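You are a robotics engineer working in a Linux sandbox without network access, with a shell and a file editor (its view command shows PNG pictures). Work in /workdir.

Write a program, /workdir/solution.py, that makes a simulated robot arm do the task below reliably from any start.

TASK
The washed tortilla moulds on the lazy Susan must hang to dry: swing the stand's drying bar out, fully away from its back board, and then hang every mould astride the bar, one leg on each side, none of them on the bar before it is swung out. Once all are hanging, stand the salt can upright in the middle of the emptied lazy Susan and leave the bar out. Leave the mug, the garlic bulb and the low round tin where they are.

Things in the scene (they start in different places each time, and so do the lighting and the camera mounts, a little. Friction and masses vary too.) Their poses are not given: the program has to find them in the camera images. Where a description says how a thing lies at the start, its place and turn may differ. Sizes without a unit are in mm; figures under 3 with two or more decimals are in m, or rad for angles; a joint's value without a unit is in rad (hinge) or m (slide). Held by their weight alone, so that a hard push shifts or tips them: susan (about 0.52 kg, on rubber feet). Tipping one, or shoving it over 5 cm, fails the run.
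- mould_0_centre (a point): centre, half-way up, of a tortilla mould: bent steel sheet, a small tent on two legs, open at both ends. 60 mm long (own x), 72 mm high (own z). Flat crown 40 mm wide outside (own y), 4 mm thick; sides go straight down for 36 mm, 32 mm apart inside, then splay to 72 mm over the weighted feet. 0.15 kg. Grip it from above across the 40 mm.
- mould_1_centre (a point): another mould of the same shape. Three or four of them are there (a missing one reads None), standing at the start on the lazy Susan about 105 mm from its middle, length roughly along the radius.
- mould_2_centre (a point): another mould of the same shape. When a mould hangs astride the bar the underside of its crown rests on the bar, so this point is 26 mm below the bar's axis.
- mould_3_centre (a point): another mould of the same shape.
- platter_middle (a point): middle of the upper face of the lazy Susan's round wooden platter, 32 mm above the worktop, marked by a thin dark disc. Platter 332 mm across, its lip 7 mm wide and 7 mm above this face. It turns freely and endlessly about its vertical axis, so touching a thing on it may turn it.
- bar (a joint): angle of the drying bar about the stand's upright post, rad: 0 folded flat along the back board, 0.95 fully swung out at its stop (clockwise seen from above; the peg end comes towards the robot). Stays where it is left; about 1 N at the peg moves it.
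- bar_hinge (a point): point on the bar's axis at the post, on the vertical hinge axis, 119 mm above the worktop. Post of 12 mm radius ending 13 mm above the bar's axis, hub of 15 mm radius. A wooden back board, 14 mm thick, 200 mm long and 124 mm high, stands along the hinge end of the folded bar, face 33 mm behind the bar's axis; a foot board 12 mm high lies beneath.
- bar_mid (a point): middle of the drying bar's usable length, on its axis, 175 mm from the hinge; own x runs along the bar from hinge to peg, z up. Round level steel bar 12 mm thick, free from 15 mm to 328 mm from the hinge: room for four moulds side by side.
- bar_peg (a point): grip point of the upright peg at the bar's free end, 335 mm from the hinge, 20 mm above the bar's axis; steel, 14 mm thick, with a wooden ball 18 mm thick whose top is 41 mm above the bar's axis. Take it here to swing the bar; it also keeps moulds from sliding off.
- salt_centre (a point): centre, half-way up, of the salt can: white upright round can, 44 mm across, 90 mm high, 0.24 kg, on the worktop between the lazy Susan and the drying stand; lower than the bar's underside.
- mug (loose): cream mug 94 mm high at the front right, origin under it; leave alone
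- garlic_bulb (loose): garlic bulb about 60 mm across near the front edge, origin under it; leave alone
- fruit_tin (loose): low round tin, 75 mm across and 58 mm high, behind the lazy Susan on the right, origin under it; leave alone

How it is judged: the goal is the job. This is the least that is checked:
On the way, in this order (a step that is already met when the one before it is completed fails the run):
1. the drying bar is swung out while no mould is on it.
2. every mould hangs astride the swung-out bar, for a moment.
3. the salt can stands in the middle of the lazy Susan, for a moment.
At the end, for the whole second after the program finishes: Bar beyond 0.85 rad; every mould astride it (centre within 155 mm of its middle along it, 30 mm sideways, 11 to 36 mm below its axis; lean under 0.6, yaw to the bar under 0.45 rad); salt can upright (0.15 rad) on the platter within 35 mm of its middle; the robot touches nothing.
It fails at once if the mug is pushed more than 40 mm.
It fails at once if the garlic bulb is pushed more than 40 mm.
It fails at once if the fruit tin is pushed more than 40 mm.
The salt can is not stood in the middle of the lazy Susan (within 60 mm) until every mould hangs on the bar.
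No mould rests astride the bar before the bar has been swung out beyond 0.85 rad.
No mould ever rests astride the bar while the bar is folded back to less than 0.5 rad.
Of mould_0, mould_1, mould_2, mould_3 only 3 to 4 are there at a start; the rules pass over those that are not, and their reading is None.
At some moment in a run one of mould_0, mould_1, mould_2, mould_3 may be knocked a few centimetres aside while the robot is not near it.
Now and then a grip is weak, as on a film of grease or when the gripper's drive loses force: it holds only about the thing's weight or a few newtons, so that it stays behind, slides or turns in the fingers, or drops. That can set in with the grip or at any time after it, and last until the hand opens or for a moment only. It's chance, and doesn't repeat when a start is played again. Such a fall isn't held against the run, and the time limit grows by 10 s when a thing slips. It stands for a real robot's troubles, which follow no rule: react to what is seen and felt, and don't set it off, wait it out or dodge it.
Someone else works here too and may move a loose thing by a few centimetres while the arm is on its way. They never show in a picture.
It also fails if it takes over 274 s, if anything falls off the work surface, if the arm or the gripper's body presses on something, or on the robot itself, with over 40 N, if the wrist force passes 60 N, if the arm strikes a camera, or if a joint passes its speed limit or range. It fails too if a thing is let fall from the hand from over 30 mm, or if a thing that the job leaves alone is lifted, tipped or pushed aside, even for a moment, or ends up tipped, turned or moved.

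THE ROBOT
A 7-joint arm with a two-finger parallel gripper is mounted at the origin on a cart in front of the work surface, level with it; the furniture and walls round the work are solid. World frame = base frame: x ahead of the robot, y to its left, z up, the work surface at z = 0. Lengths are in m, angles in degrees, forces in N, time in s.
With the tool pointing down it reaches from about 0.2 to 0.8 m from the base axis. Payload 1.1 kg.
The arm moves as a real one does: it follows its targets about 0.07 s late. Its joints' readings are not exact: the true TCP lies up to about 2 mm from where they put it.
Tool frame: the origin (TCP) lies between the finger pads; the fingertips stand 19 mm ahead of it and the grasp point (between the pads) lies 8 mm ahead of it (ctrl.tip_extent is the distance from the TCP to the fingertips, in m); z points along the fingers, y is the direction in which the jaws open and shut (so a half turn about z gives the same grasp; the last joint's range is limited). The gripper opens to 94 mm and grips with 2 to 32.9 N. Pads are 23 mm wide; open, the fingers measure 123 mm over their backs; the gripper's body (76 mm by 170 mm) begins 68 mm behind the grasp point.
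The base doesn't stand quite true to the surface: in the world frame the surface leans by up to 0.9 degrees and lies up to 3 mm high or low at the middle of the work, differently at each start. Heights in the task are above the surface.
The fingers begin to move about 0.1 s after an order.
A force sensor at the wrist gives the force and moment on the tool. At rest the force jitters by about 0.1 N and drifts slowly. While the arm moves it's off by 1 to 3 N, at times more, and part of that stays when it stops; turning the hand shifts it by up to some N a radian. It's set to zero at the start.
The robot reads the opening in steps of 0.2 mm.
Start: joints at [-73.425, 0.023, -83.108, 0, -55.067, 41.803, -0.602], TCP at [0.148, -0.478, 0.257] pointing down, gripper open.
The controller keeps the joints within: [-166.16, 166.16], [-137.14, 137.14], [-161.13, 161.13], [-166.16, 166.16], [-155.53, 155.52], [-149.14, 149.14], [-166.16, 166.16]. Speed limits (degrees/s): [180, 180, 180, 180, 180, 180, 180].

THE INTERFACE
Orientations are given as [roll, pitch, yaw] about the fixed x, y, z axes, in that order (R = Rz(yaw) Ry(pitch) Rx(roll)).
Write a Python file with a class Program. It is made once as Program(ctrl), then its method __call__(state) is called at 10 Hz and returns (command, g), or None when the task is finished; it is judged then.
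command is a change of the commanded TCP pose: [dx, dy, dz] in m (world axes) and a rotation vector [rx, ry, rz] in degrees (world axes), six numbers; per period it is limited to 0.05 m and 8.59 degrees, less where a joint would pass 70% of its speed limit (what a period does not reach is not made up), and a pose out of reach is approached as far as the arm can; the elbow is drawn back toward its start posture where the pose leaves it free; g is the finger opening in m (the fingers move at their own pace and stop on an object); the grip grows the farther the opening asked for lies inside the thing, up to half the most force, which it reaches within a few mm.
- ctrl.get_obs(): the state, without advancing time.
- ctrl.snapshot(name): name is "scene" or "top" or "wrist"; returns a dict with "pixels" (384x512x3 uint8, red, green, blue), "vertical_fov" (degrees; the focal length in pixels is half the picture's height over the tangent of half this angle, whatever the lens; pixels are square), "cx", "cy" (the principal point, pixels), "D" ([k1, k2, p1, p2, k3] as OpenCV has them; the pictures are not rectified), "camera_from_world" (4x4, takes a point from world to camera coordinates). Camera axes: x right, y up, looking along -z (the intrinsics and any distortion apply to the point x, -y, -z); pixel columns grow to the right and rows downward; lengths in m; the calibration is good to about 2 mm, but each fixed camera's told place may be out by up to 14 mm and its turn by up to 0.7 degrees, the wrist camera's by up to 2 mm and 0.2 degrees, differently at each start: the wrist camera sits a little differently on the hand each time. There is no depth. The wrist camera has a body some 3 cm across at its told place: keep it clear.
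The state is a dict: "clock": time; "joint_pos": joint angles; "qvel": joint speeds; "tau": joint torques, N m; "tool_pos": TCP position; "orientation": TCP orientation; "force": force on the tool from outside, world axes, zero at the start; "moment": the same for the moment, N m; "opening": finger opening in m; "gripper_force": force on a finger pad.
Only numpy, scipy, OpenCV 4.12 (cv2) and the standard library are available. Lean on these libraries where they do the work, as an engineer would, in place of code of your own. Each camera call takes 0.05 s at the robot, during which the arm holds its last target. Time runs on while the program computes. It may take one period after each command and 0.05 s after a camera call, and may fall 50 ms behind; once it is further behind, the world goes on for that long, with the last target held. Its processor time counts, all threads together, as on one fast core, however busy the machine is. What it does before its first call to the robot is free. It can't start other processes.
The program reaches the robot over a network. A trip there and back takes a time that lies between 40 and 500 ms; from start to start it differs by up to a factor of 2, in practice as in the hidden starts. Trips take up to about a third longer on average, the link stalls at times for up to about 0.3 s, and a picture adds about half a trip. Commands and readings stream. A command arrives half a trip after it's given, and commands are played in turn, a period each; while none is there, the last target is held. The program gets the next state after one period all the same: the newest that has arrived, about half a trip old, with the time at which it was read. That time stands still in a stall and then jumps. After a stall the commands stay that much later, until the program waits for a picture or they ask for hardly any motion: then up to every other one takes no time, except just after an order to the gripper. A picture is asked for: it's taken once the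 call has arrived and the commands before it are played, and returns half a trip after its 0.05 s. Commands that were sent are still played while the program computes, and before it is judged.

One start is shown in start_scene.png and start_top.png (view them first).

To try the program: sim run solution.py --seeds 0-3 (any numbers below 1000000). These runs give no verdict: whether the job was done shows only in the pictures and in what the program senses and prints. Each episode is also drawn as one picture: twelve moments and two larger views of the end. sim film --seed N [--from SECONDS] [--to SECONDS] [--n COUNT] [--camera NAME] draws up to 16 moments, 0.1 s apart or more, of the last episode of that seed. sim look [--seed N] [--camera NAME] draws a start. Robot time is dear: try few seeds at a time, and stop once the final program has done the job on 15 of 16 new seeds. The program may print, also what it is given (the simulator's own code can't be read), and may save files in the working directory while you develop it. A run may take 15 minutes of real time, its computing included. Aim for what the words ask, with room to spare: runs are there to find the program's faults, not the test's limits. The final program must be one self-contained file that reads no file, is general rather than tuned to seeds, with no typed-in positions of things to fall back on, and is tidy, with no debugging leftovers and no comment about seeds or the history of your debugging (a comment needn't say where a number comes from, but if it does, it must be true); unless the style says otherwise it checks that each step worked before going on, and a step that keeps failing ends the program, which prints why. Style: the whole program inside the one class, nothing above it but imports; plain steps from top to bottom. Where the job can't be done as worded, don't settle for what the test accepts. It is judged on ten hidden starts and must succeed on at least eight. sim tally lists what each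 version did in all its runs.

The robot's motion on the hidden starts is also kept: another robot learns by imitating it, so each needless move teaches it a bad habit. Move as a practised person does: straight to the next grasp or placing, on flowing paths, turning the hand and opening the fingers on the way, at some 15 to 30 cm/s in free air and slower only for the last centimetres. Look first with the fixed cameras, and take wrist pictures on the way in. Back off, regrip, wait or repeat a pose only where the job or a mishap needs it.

View /workdir/start_scene.png

View /workdir/start_top.png

```bash
cd /workdir; ls -la; sim --help; sim run --help; sim look --help; sim film --help; nproc; python3 -V
```

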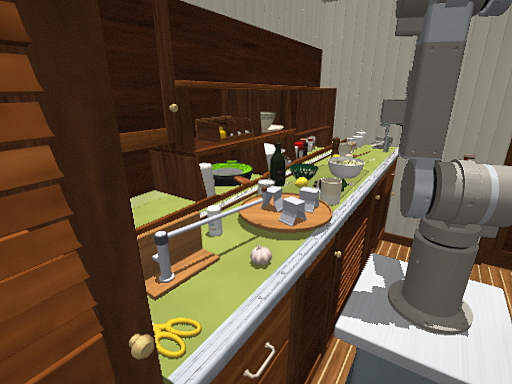

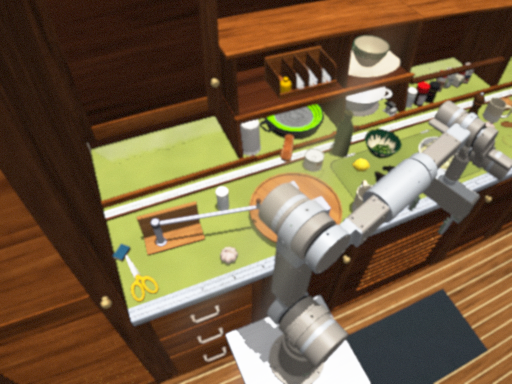

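```text
total 700
drwxr-xr-x  3 agent agent   4096 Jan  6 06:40 .
drwxr-xr-x 23 root  root    4096 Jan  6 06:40 ..
drwxr-xr-x  2 agent agent   4096 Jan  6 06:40 pics
-rw-r--r--  1 agent agent 353352 Jan  1  1970 start_scene.png
-rw-r--r--  1 agent agent 347911 Jan  1  1970 start_top.png
usage: sim [-h] {run,look,film,tally} ...

positional arguments:
  {run,look,film,tally}

options:
  -h, --help            show this help message and exit
usage: sim run [-h] [--seeds SEEDS] [--film] program

positional arguments:
  program

options:
  -h, --help     show this help message and exit
  --seeds SEEDS
  --film
usage: sim look [-h] [--seed SEED] [--camera CAMERA]

options:
  -h, --help       show this help message and exit
  --seed SEED
  --camera CAMERA
usage: sim film [-h] [--seed SEED] [--from START] [--to STOP] [--n N]
                [--camera CAMERA]

options:
  -h, --help       show this help message and exit
  --seed SEED
  --from START
  --to STOP
  --n N
  --camera CAMERA
4
Python 3.13.15
```

```bash
cd /workdir; cat > probe.py <<'E'
import numpy as np, cv2, pickle, time
class Program:
    def __init__(s, ctrl):
        s.c=ctrl; s.n=0
        print([a for a in dir(ctrl) if not a.startswith('_')], ctrl.tip_extent)
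    def __call__(s, st):
        if s.n==0:
            print(st)
            d={}
            for n in ['scene','top','wrist']:
                d[n]=s.c.snapshot(n)
                print(n,{k:v for k,v in d[n].items() if k!='pixels'}, s.c.get_obs()['clock'])
                print(np.linalg.inv(d[n]['camera_from_world']))
            d['st']=st
            pickle.dump(d,open('data/p_%d.pkl'%int(time.time()*1000),'wb'))
        s.n+=1
        if s.n>2: return None
        return np.zeros(6),0.09
E
mkdir -p data; sim run probe.py --seeds 0; ls pics data; sim look --seed 1; sim look --seed 1 --camera wrist; sim tally
```

```text
seed 0: ran (1.94 s)
  peaks (forces smoothed over 0.04 s; joint_speed as a share of its limit): {'wrist_N': 0.02, 'joint_speed': 0.0}
  printed:
    ['PlanningError', 'get_obs', 'snapshot', 'tip_extent'] 0.019
    {'clock': 0.0, 'joint_pos': array([-7.34251116e+01,  5.54019887e-02, -8.31645833e+01,  5.43558575e-03,
           -5.50797082e+01,  4.18016720e+01, -6.00295801e-01]), 'qvel': array([-0.12368124, -0.05457874, -0.09825761, -0.00757324,  0.07505678,
            0.21539187,  0.0329288 ]), 'tau': array([-5.87262628e-02, -2.01370403e+01,  2.05634153e+01, -4.37127268e-01,
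            1.37473368e+00, -1.87786392e-02,  7.97865486e-03]), 'tool_pos': array([ 0.1475874 , -0.47730139,  0.25669393]), 'orientation': array([ 1.79993541e+02, -1.01303345e-01,  1.07175836e+02]), 'force': array([0., 0., 0.]), 'moment': array([-0.00253442, -0.00163936, -0.00381217]), 'gripper_force': 0.0, 'opening': 0.09405}
    scene {'vertical_fov': 69.61030653041622, 'cx': 258.78574878740625, 'cy': 197.04053148792147, 'D': array([-0.02789357,  0.        ,  0.        ,  0.        ,  0.        ]), 'camera_from_world': array([[-0.85352027, -0.52033055, -0.02755478,  0.35357342],
           [ 0.17661765, -0.33865488,  0.92418563, -0.22317862],
           [-0.49021358,  0.7839445 ,  0.38094836, -0.57690699],
           [ 0.        ,  0.        ,  0.        ,  1.        ]])} 0.1083
    [[-0.85352027  0.17661765 -0.49021358  0.05839172]
     [-0.52033055 -0.33865488  0.7839445   0.56065759]
     [-0.02755478  0.92418563  0.38094836  0.43577289]
     [ 0.          0.          0.          1.        ]]
    top {'vertical_fov': 51.99366656701499, 'cx': 257.2125908857109, 'cy': 193.96912448411013, 'D': array([-0.11925448,  0.        ,  0.        ,  0.        ,  0.        ]), 'camera_from_world': array([[-0.42748958, -0.9040166 , -0.00257816,  0.14046067],
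           [ 0.70956015, -0.33729978,  0.61867055, -0.4702415 ],
           [-0.56015806,  0.26264586,  0.78564629, -1.08487844],
           [ 0.        ,  0.        ,  0.        ,  1.        ]])} 0.25
    [[-0.42748958  0.70956015 -0.56015806 -0.2139933 ]
     [-0.9040166  -0.33729978  0.26264586  0.25330525]
     [-0.00257816  0.61867055  0.78564629  1.14361742]
     [ 0.          0.          0.          1.        ]]
    wrist {'vertical_fov': 55.038973171985894, 'cx': 258.91923365001185, 'cy': 189.77905552368844, 'D': array([-0.08090752,  0.        ,  0.        ,  0.        ,  0.        ]), 'camera_from_world': array([[-9.55177998e-01, -2.96030604e-01, -9.35157639e-04,
             1.62691404e-02],
           [ 2.86282879e-01, -9.22912560e-01, -2.57438381e-01,
            -4.48734314e-01],
           [ 7.53465706e-02, -2.46167197e-01,  9.66294264e-01,
            -5.23015372e-01],
           [ 0.00000000e+00,  0.00000000e+00,  0.00000000e+00,
             1.00000000e+00]])} 0.3833
    [[-9.55177998e-01  2.86282879e-01  7.53465706e-02  1.83412291e-01]
     [-2.96030604e-01 -9.22912560e-01 -2.46167197e-01 -5.38075599e-01]
     [-9.35157639e-04 -2.57438381e-01  9.66294264e-01  3.89880533e-01]
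     [ 0.00000000e+00  0.00000000e+00  0.00000000e+00  1.00000000e+00]]
seed 0 drawn, picture: /workdir/pics/film_1_0.png
1 run
data:
p_1799217664390.pkl

pics:
film_1_0.png
picture: /workdir/pics/look_1.png
picture: /workdir/pics/look_2.png
version 1, probe.py: 1 runs, on seeds 0; peak wrist force 0 N, highest fall 0 mm, largest shift of a thing to be left alone 0 mm
The program as it stands hasn't run.
```

View /workdir/pics/film_1_0.png

View /workdir/pics/look_1.png

View /workdir/pics/look_2.png

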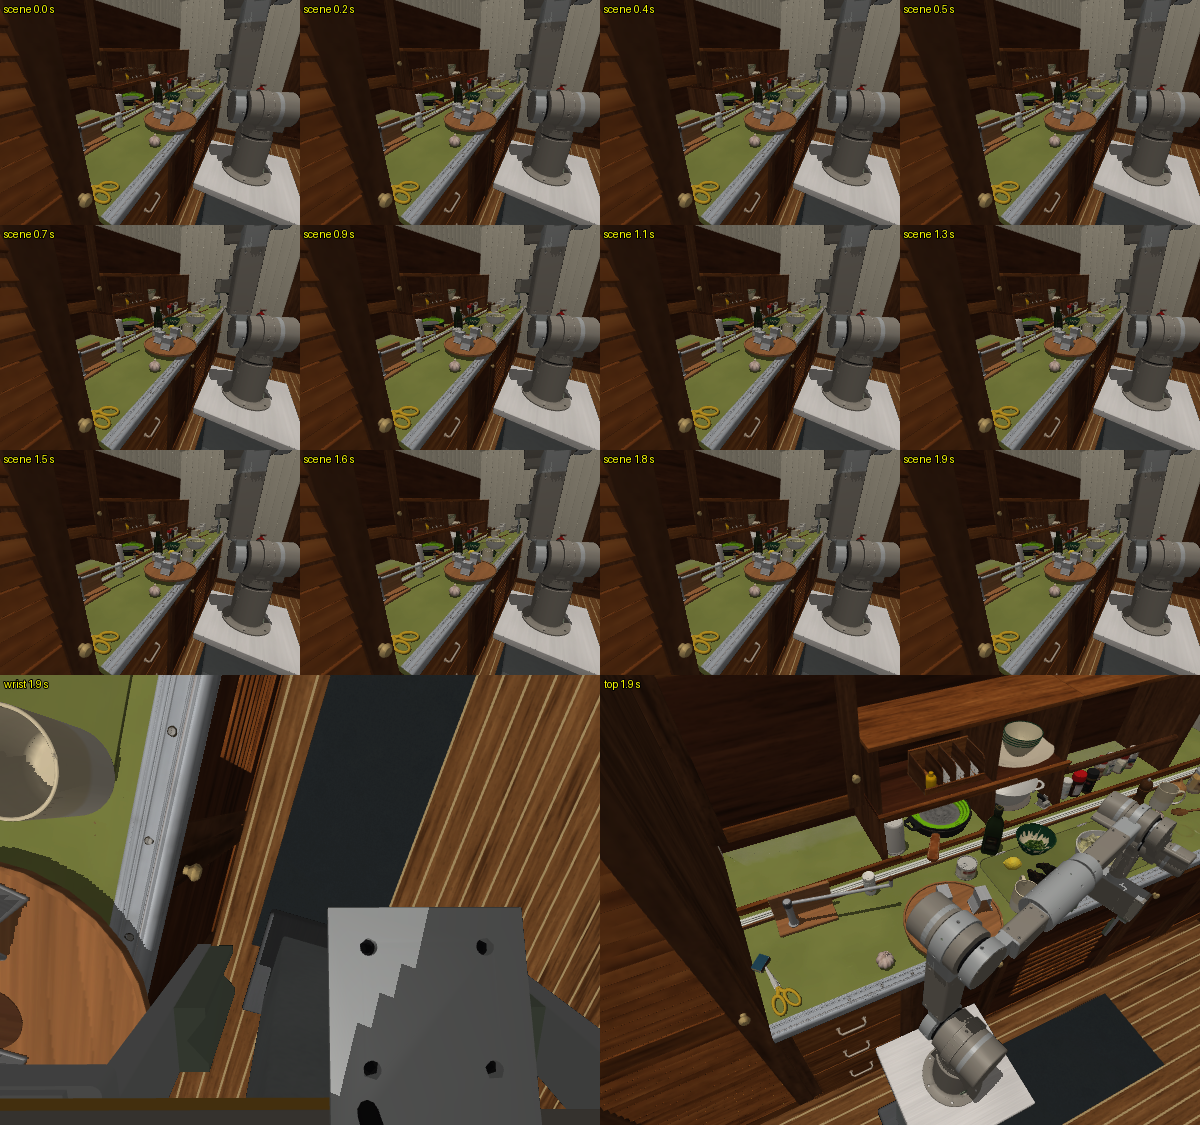

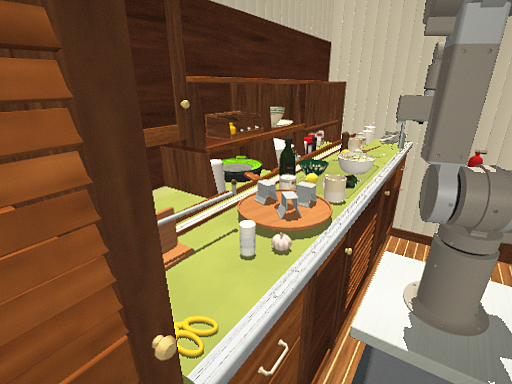

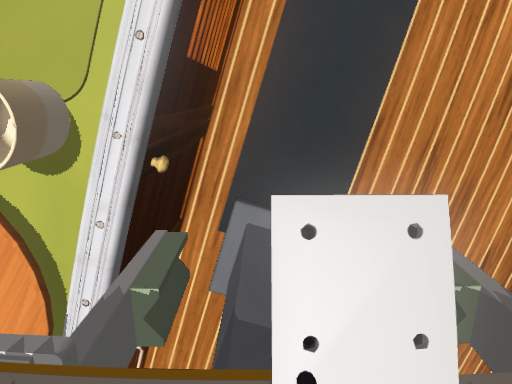

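```bash
cd /workdir; python3 -c "
import pickle,glob,cv2,numpy as np
d=pickle.load(open(glob.glob('data/p_*')[0],'rb'))
ims=[cv2.resize(d[n]['pixels'][:,:,::-1],None,fx=2,fy=2,interpolation=cv2.INTER_CUBIC) for n in ['scene','top','wrist']]
cv2.imwrite('a.png',np.vstack([np.hstack(ims[:2]),np.hstack([ims[2],ims[2]*0])]))
"; python3 -c "import matplotlib; print('mpl')"; python3 -c "import scipy; print(scipy.__version__)"; pip list 2>/dev/null
```

View /workdir/a.png

```text
1.16.1
Traceback (most recent call last):
  File "<string>", line 1, in <module>
    import matplotlib; print('mpl')
    ^^^^^^^^^^^^^^^^^
ModuleNotFoundError: No module named 'matplotlib'
```

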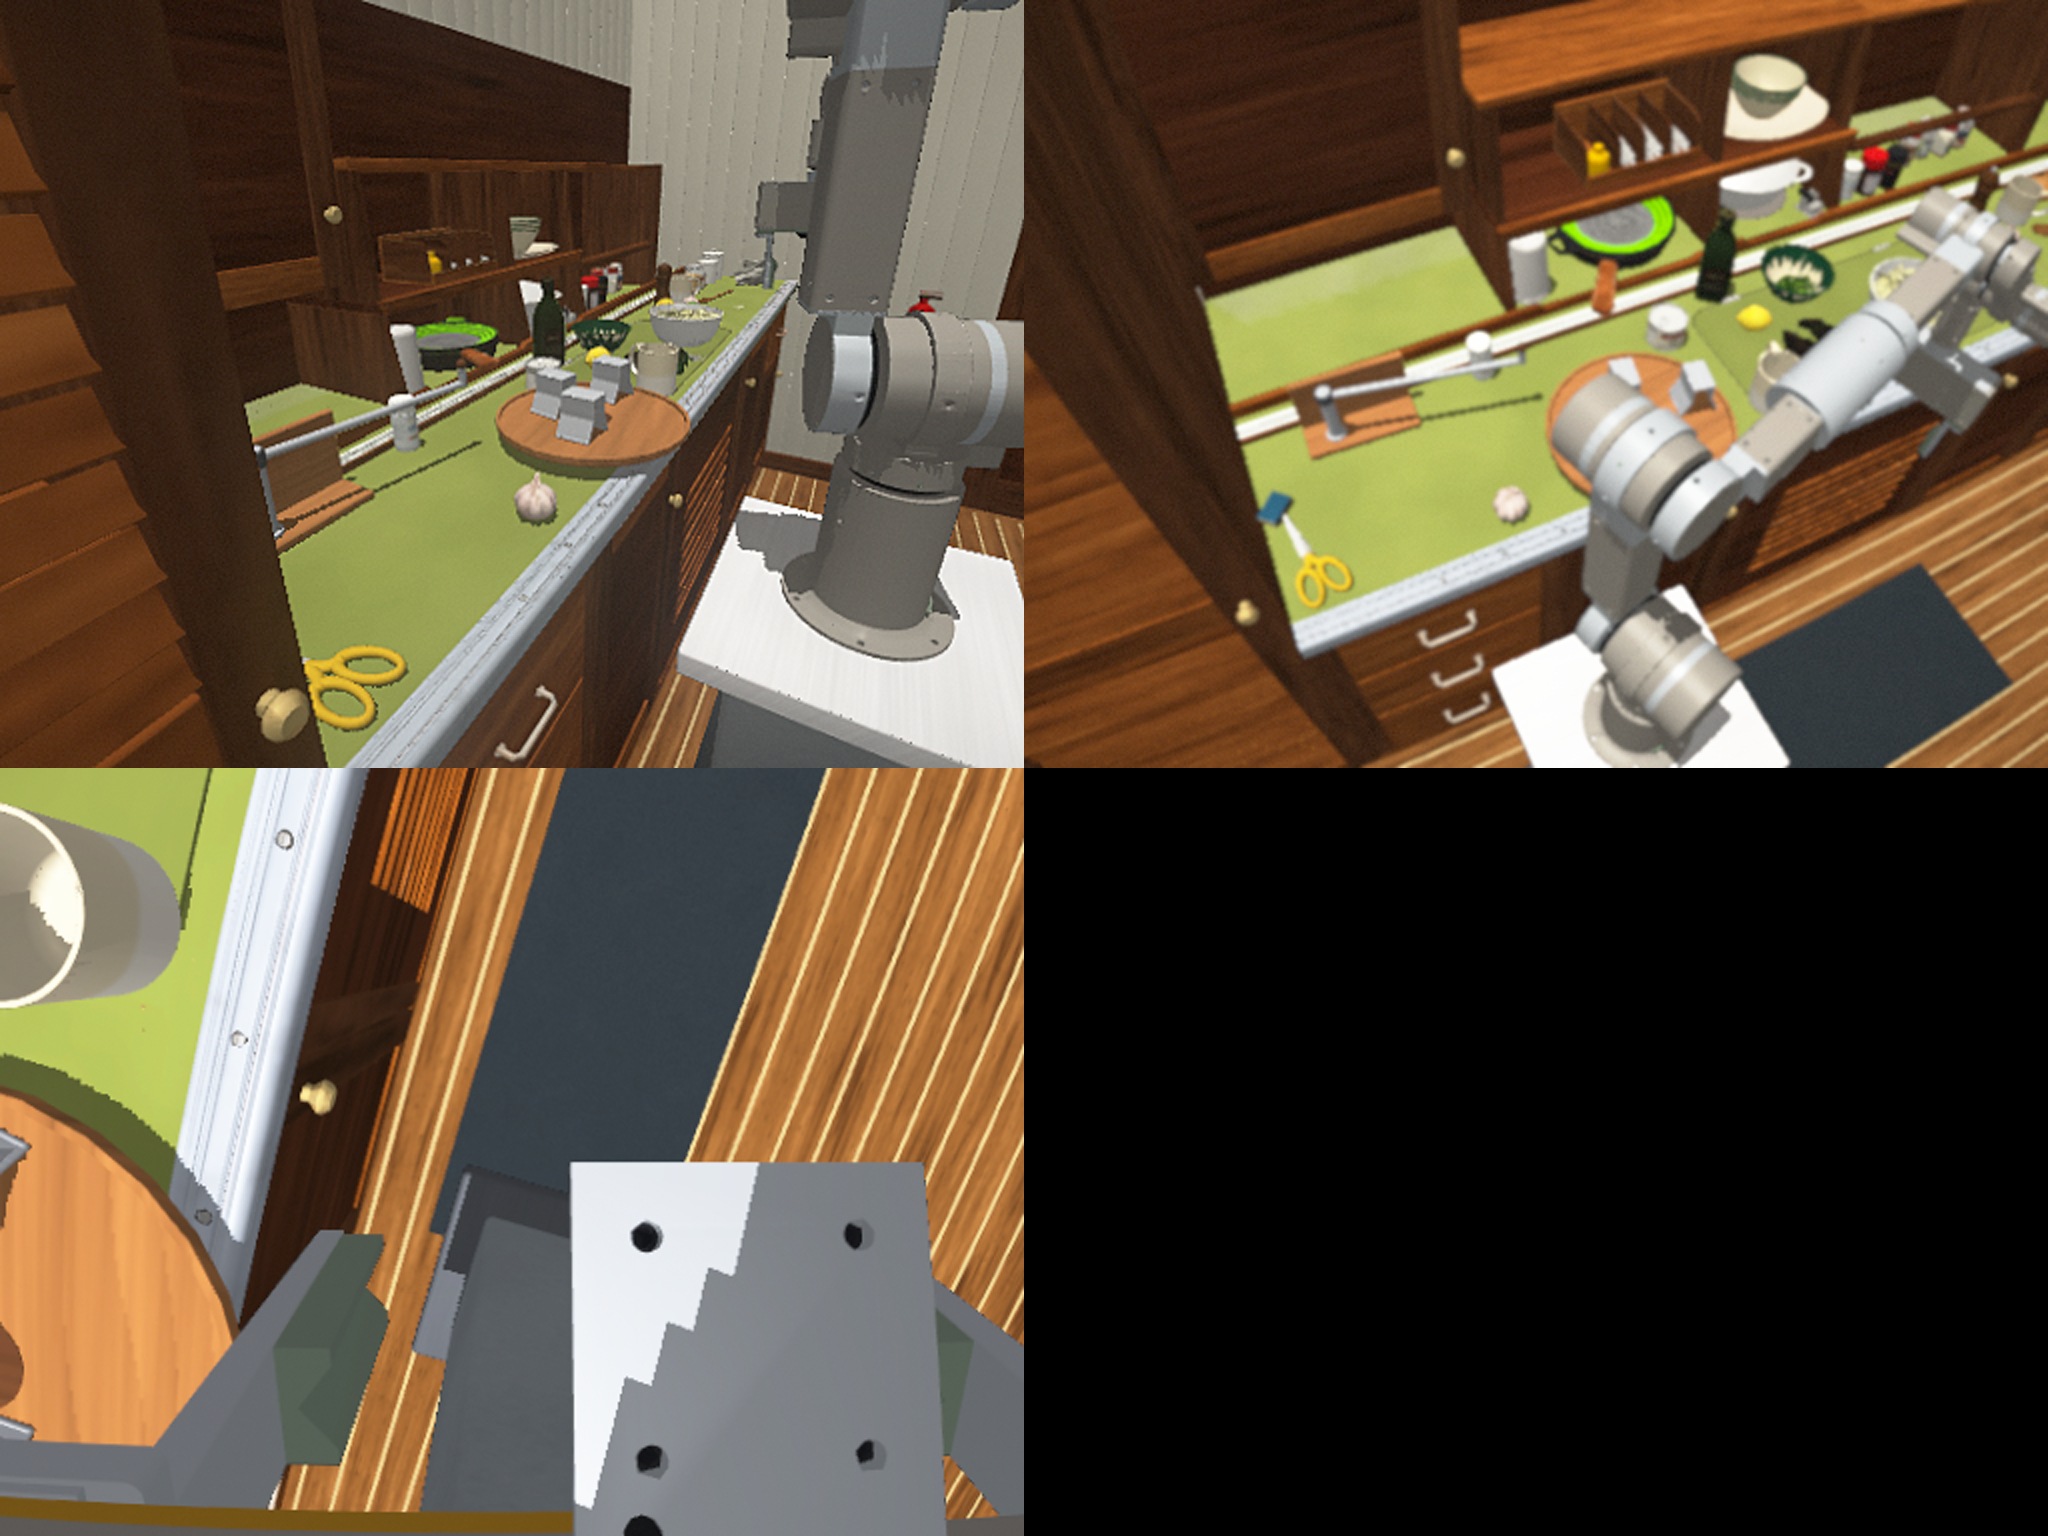

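```bash
cd /workdir; cat > probe.py <<'E'
import numpy as np, cv2, pickle, time
class Program:
    def __init__(s, ctrl):
        s.c=ctrl
    def __call__(s, st):
        d={n:s.c.snapshot(n) for n in ['scene','top','wrist']}
        d['st']=st
        f='data/p_%d.pkl'%int(time.time()*1000)
        pickle.dump(d,open(f,'wb')); print(f, s.c.get_obs()['clock'])
        return None
E
sim run probe.py --seeds 1-11 | grep -E "seed .*ran|data/"
cat > util.py <<'E'
import numpy as np, cv2, pickle, glob
def K(c):
    f=192/np.tan(np.radians(c['vertical_fov'])/2)
    return np.array([[f,0,c['cx']],[0,f,c['cy']],[0,0,1]])
def proj(c,P):
    T=np.diag([1,-1,-1,1.])@c['camera_from_world']
    P=np.asarray(P,float); sh=P.shape[:-1]
    q=P.reshape(-1,3)@T[:3,:3].T+T[:3,3]
    x=q[:,:2]/q[:,2:]; r2=(x**2).sum(1,keepdims=True)
    x=x*(1+c['D'][0]*np.minimum(r2,2))
    k=K(c)
    return (x*k[0,0]+k[:2,2]).reshape(sh+(2,))
def ray(c,uv):
    x=cv2.undistortPoints(np.array(uv,float).reshape(-1,1,2),K(c),np.array(c['D'])).reshape(-1,2)
    T=np.linalg.inv(c['camera_from_world'])
    return T[:3,3], np.c_[x[:,0],-x[:,1],-np.ones(len(x))]@T[:3,:3].T
def onz(c,uv,z):
    o,d=ray(c,uv); return o+d*((z-o[2])/d[:,2:])
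def ortho(c,z,xr=(0.1,0.8),yr=(-0.55,0.55),res=0.0015):
    xs=np.arange(xr[1],xr[0],-res); ys=np.arange(yr[1],yr[0],-res)
    X,Y=np.meshgrid(xs,ys,indexing='ij')
    uv=proj(c,np.stack([X,Y,X*0+z],-1)).astype(np.float32)
    im=cv2.remap(np.ascontiguousarray(c['pixels'][:,:,::-1]),uv[...,0],uv[...,1],cv2.INTER_CUBIC)
    for x in np.arange(np.ceil(xr[0]*10)/10,xr[1],.1):
        for y in np.arange(np.ceil(yr[0]*10)/10,yr[1],.1):
            p=(int((yr[1]-y)/res),int((xr[1]-x)/res))
            cv2.drawMarker(im,p,(0,0,255) if abs(y)>1e-3 and abs(x-.4)>1e-3 else (255,0,0),cv2.MARKER_CROSS,6)
    return im
def tile(ims,n):
    ims=list(ims)
    while len(ims)%n: ims.append(ims[0]*0)
    return np.vstack([np.hstack(ims[i:i+n]) for i in range(0,len(ims),n)])
E
python3 -c "
from util import *
ds=[pickle.load(open(f,'rb')) for f in sorted(glob.glob('data/p_*'))]
cv2.imwrite('a.png',tile([ortho(d['top'],0) for d in ds],3))
cv2.imwrite('b.png',tile([cv2.resize(d['scene']['pixels'][120:320,100:380,::-1],None,fx=2.4,fy=2.4,interpolation=cv2.INTER_CUBIC) for d in ds],3))
np.set_printoptions(precision=3,suppress=True)
for d in ds: print([np.linalg.inv(d[n]['camera_from_world'])[:3,3] for n in ['scene','top','wrist']],[round(d[n]['vertical_fov'],1) for n in ['scene','top','wrist']],d['st']['tool_pos'])
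"
```

View /workdir/a.png

View /workdir/b.png

```text
seed 1: ran (1.68 s)
    data/p_1799217737561.pkl 0.3583
seed 2: ran (1.77 s)
    data/p_1799217738990.pkl 0.4417
seed 3: ran (1.76 s)
    data/p_1799217739005.pkl 0.425
seed 4: ran (1.73 s)
    data/p_1799217740455.pkl 0.4
seed 5: ran (1.7 s)
    data/p_1799217748225.pkl 0.375
seed 6: ran (1.66 s)
    data/p_1799217749097.pkl 0.3333
seed 7: ran (1.74 s)
    data/p_1799217750204.pkl 0.4083
seed 8: ran (1.66 s)
    data/p_1799217752057.pkl 0.3333
seed 9: ran (1.77 s)
    data/p_1799217757576.pkl 0.4417
seed 10: ran (1.65 s)
    data/p_1799217758072.pkl 0.3333
seed 11: ran (1.72 s)
    data/p_1799217758601.pkl 0.3917
[array([0.058, 0.561, 0.436]), array([-0.214,  0.253,  1.144]), array([ 0.183, -0.538,  0.39 ])] [69.6, 52.0, 55.0] [ 0.148 -0.477  0.257]
[array([0.083, 0.585, 0.427]), array([-0.21 ,  0.256,  1.136]), array([ 0.183, -0.538,  0.39 ])] [69.6, 52.0, 55.0] [ 0.148 -0.477  0.257]
[array([0.05 , 0.566, 0.433]), array([-0.234,  0.232,  1.166]), array([ 0.183, -0.538,  0.39 ])] [69.6, 52.0, 55.0] [ 0.148 -0.477  0.257]
[array([0.057, 0.582, 0.427]), array([-0.234,  0.239,  1.146]), array([ 0.183, -0.538,  0.39 ])] [69.6, 52.0, 55.0] [ 0.148 -0.477  0.257]
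[array([0.073, 0.593, 0.456]), array([-0.211,  0.255,  1.128]), array([ 0.183, -0.538,  0.39 ])] [69.6, 52.0, 55.0] [ 0.148 -0.477  0.257]
[array([0.069, 0.591, 0.434]), array([-0.243,  0.236,  1.156]), array([ 0.183, -0.538,  0.39 ])] [69.6, 52.0, 55.0] [ 0.148 -0.477  0.257]
[array([0.083, 0.598, 0.46 ]), array([-0.227,  0.231,  1.17 ]), array([ 0.183, -0.538,  0.39 ])] [69.6, 52.0, 55.0] [ 0.148 -0.477  0.257]
[array([0.039, 0.572, 0.426]), array([-0.233,  0.246,  1.126]), array([ 0.183, -0.538,  0.39 ])] [69.6, 52.0, 55.0] [ 0.148 -0.477  0.257]
[array([0.05 , 0.589, 0.444]), array([-0.239,  0.255,  1.155]), array([ 0.183, -0.538,  0.39 ])] [69.6, 52.0, 55.0] [ 0.148 -0.477  0.257]
[array([0.054, 0.603, 0.424]), array([-0.229,  0.257,  1.16 ]), array([ 0.183, -0.538,  0.39 ])] [69.6, 52.0, 55.0] [ 0.148 -0.477  0.257]
[array([0.049, 0.59 , 0.434]), array([-0.219,  0.236,  1.17 ]), array([ 0.183, -0.538,  0.39 ])] [69.6, 52.0, 55.0] [ 0.148 -0.477  0.257]
[array([0.042, 0.592, 0.433]), array([-0.254,  0.255,  1.119]), array([ 0.183, -0.538,  0.39 ])] [69.6, 52.0, 55.0] [ 0.148 -0.477  0.257]
```

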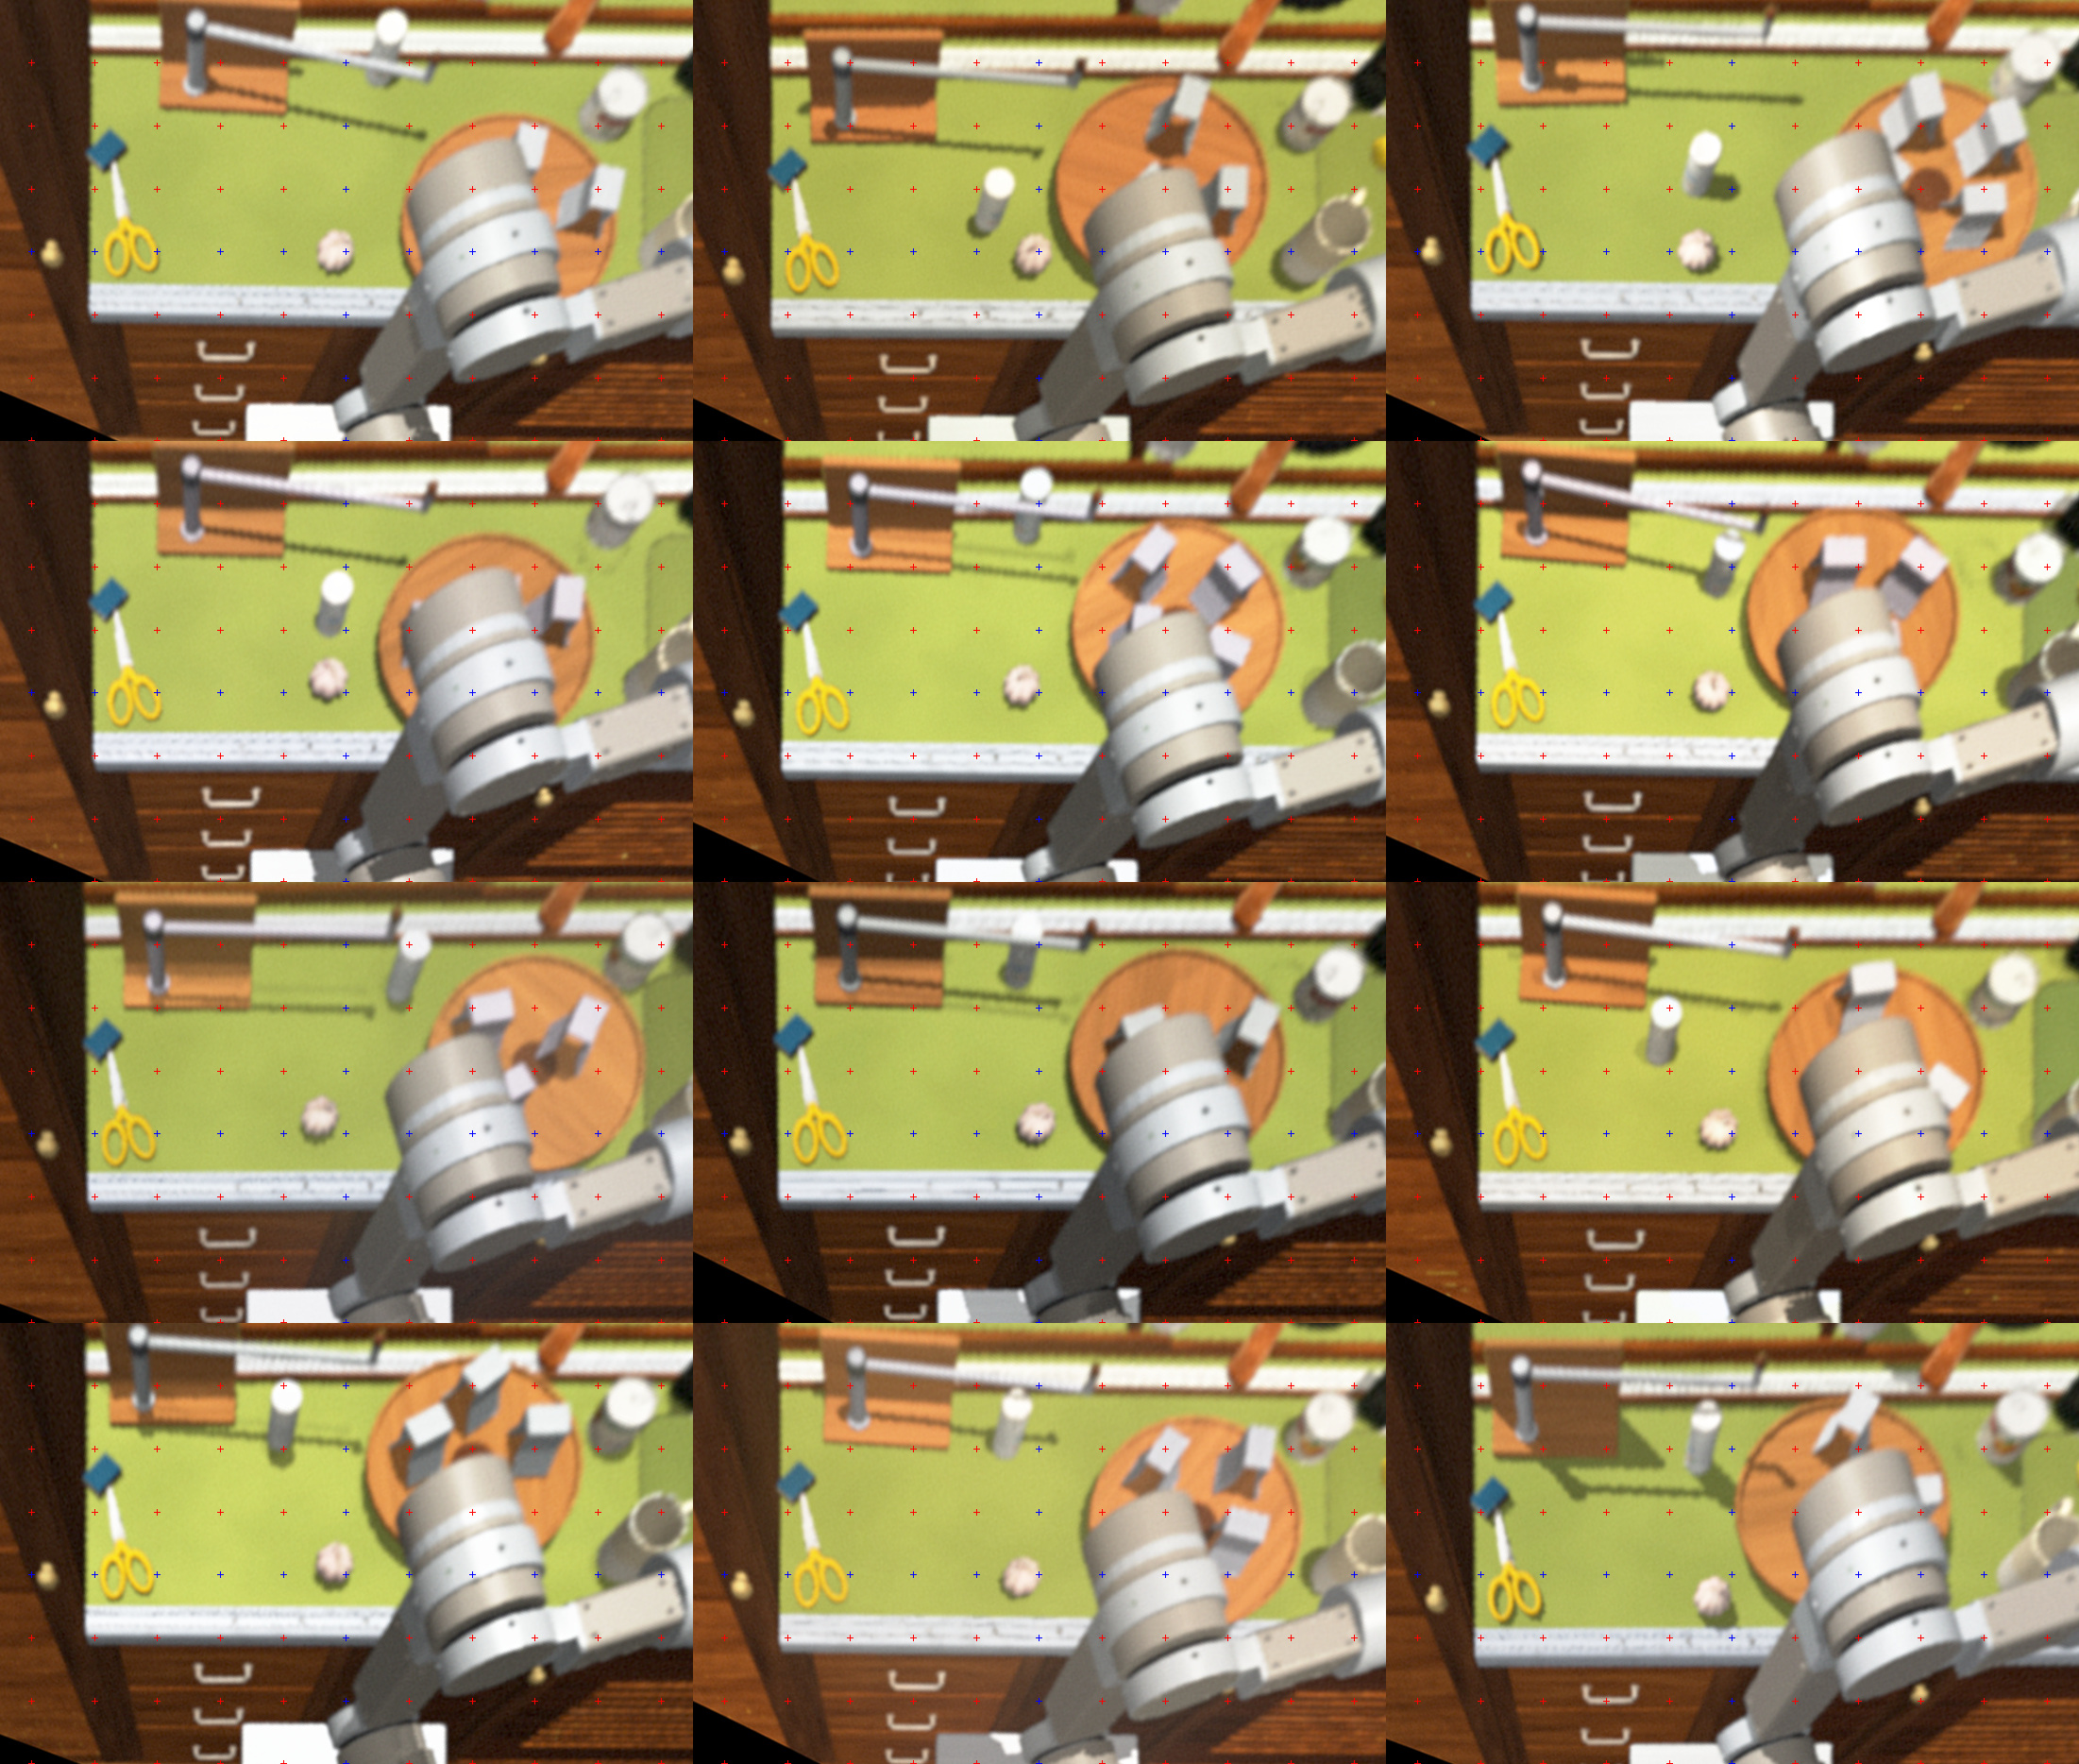

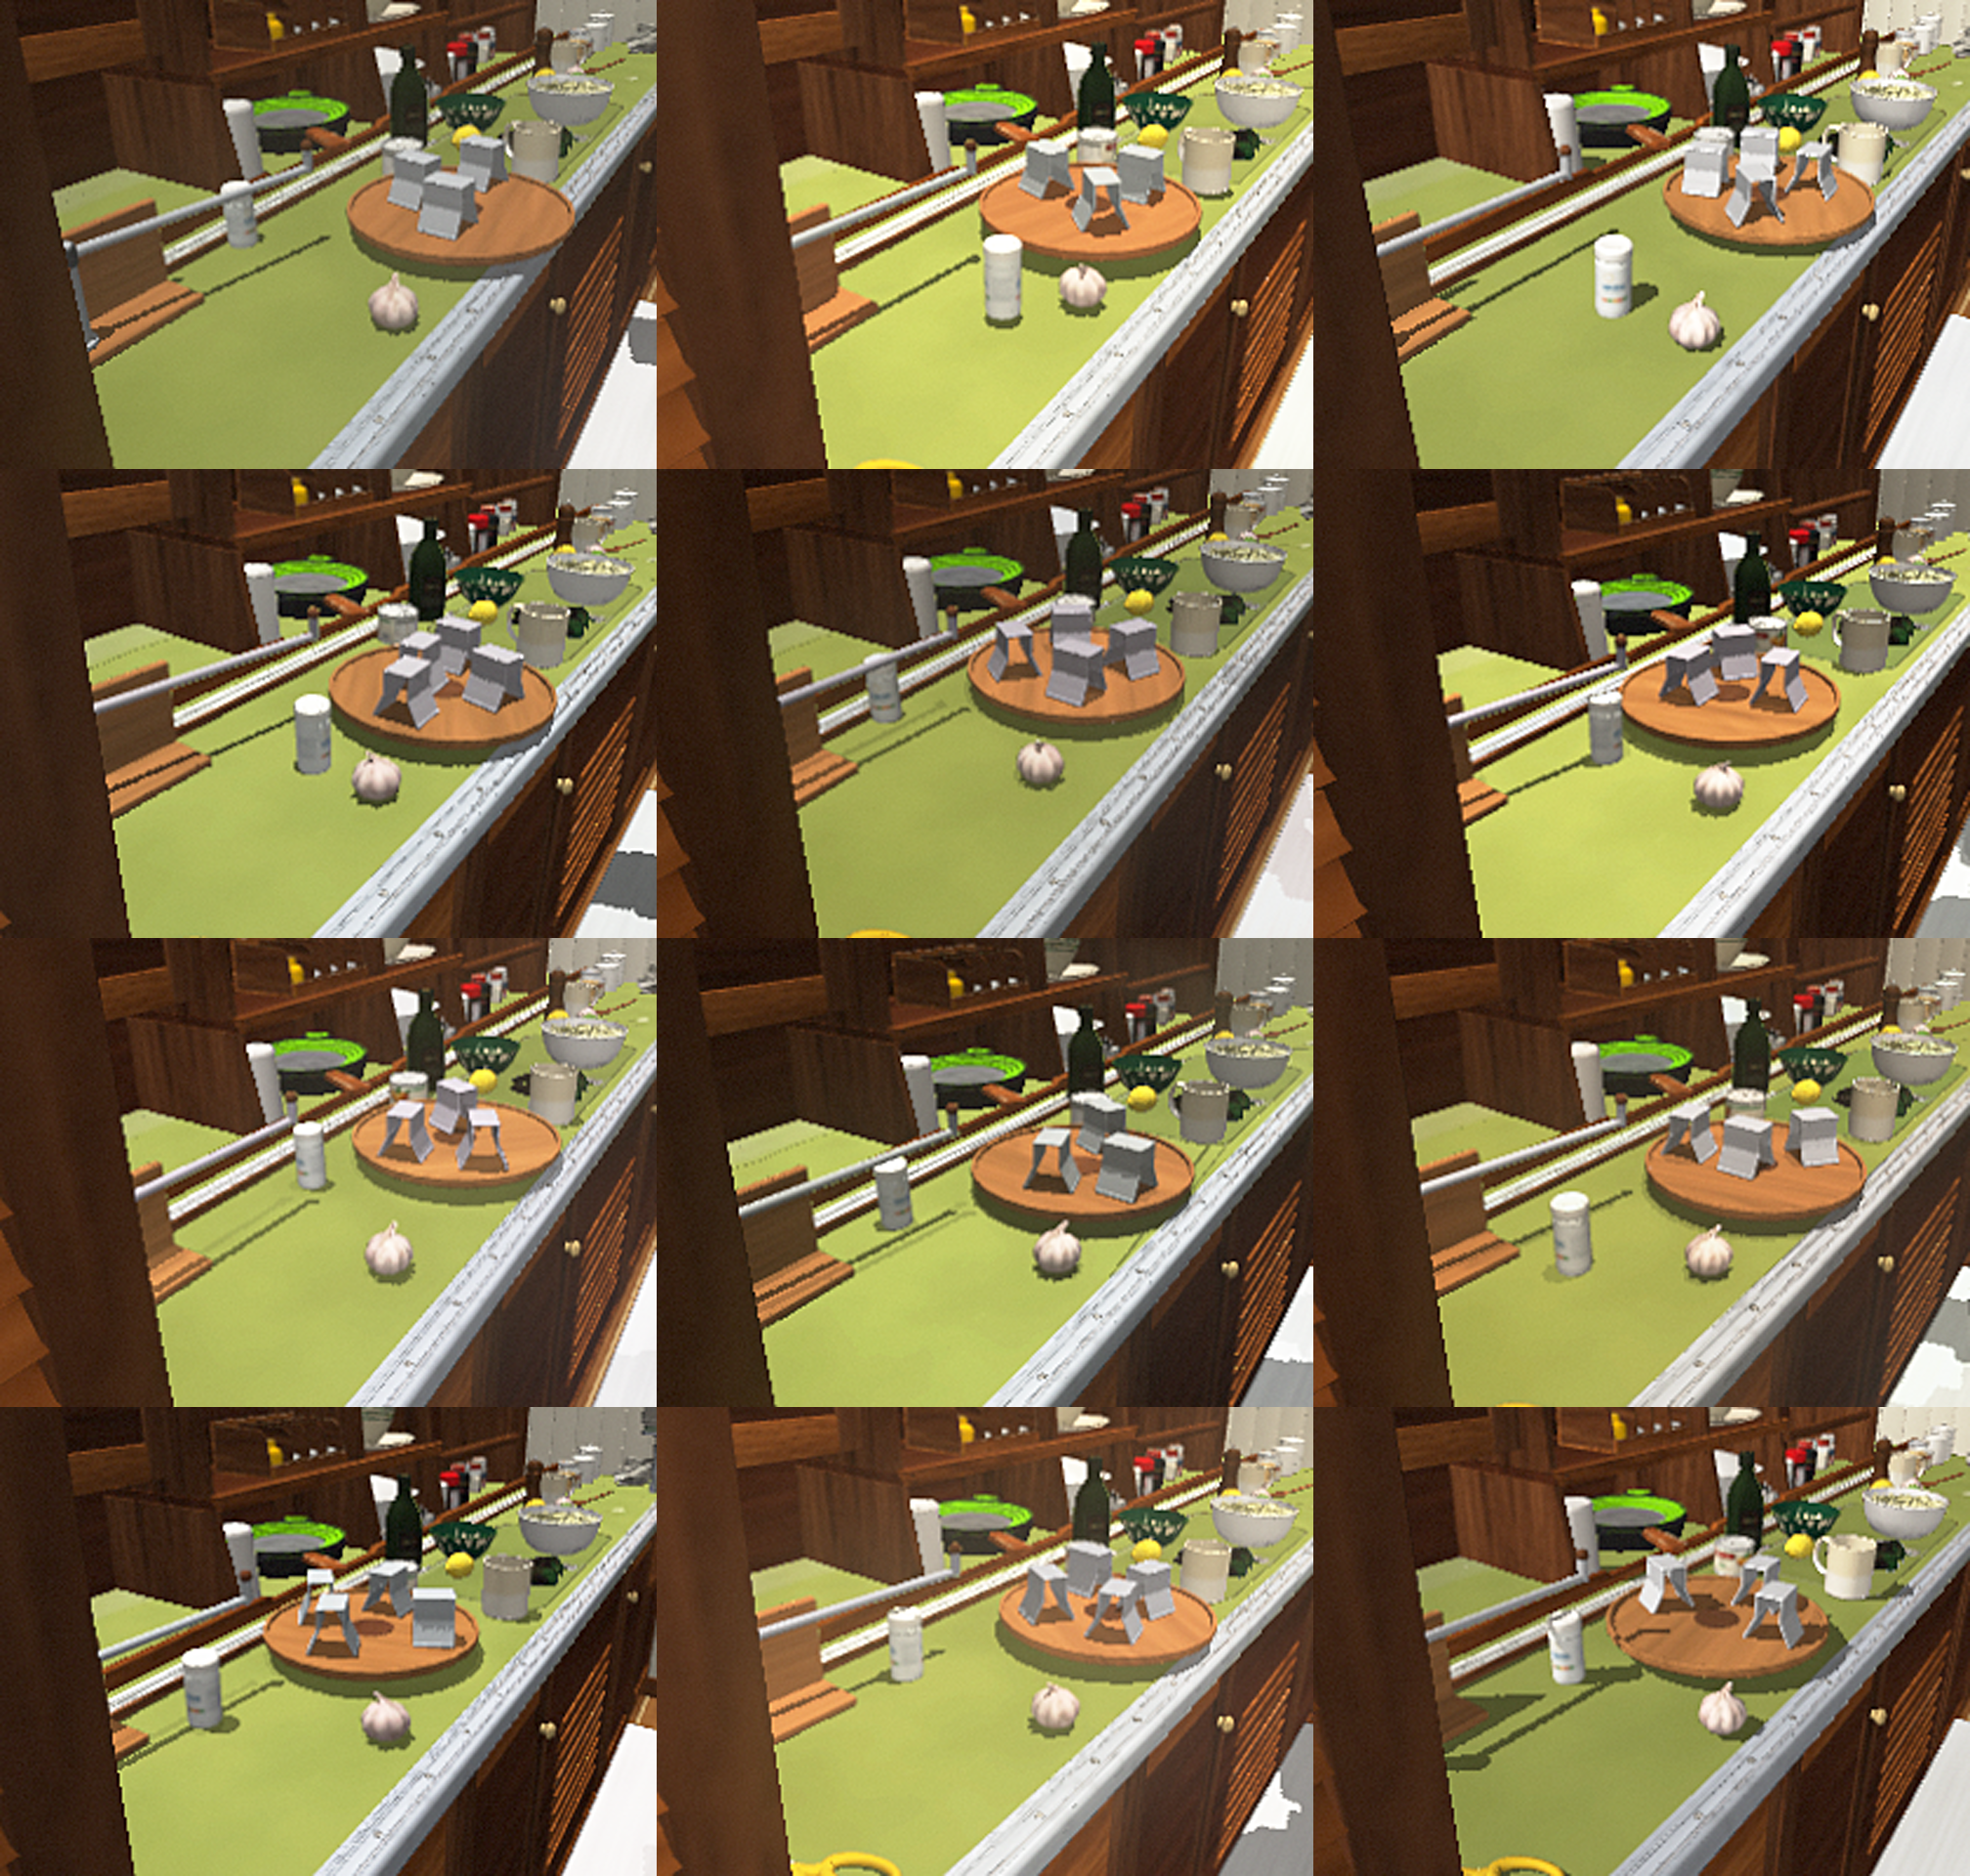

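```bash
cd /workdir; cat >> util.py <<'E'
def tri(obs):
    A=np.zeros((3,3));b=np.zeros(3)
    for c,uv in obs:
        o,d=ray(c,[uv]); d=d[0]/np.linalg.norm(d[0]); M=np.eye(3)-np.outer(d,d); A+=M;b+=M@o
    p=np.linalg.solve(A,b)
    return p,[np.linalg.norm(proj(c,p)-uv).round(1) for c,uv in obs]
E
python3 -c "
from util import *
np.set_printoptions(precision=3,suppress=True)
d=pickle.load(open(sorted(glob.glob('data/p_*'))[0],'rb'))
for n,a,b in [('knob',(333,214),(1456,157)),('shelfcorner',(338,165),(1478,100)),('lknob',(283,715),(1246,612)),('whitecan',(403,328),(1528,243)),('handle',(492,361),(1603,303)),('bottle',(547,283),(1727,212)),('peg',(461,364),(1521,347)),('garlic',(536,500),(1511,503)),('gtip',(537,477),(1513,495)),('hinge',(262,452),(1324,392)),('yellow',(435,262),(1598,158)),('lowshelf',(380,305),(1550,215)),('salt',(402,399),(1479,343))]:
    print(n,tri([(d['scene'],np.array(a)/2),(d['top'],(np.array(b)-[1024,0])/2)]))
"; sim look --seed 3 --camera top
```

```text
knob (array([ 0.819, -0.089,  0.376]), [np.float64(1.8), np.float64(1.7)])
shelfcorner (array([ 0.851, -0.144,  0.451]), [np.float64(1.2), np.float64(1.2)])
lknob (array([0.321, 0.441, 0.127]), [np.float64(5.8), np.float64(2.6)])
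whitecan (array([ 0.807, -0.21 ,  0.153]), [np.float64(1.6), np.float64(1.7)])
handle (array([ 0.664, -0.299,  0.081]), [np.float64(2.3), np.float64(2.5)])
bottle (array([ 0.687, -0.572,  0.187]), [np.float64(2.1), np.float64(2.6)])
peg (array([ 0.576, -0.09 ,  0.153]), [np.float64(2.1), np.float64(2.0)])
garlic (array([0.378, 0.021, 0.028]), [np.float64(2.5), np.float64(2.1)])
gtip (array([0.375, 0.02 , 0.062]), [np.float64(1.6), np.float64(1.3)])
hinge (array([0.64 , 0.232, 0.133]), [np.float64(4.4), np.float64(3.1)])
yellow (array([ 0.862, -0.385,  0.253]), [np.float64(2.2), np.float64(2.5)])
lowshelf (array([ 0.882, -0.266,  0.167]), [np.float64(5.8), np.float64(6.0)])
salt (array([ 0.67 , -0.049,  0.089]), [np.float64(1.6), np.float64(1.5)])
picture: /workdir/pics/look_3.png
```

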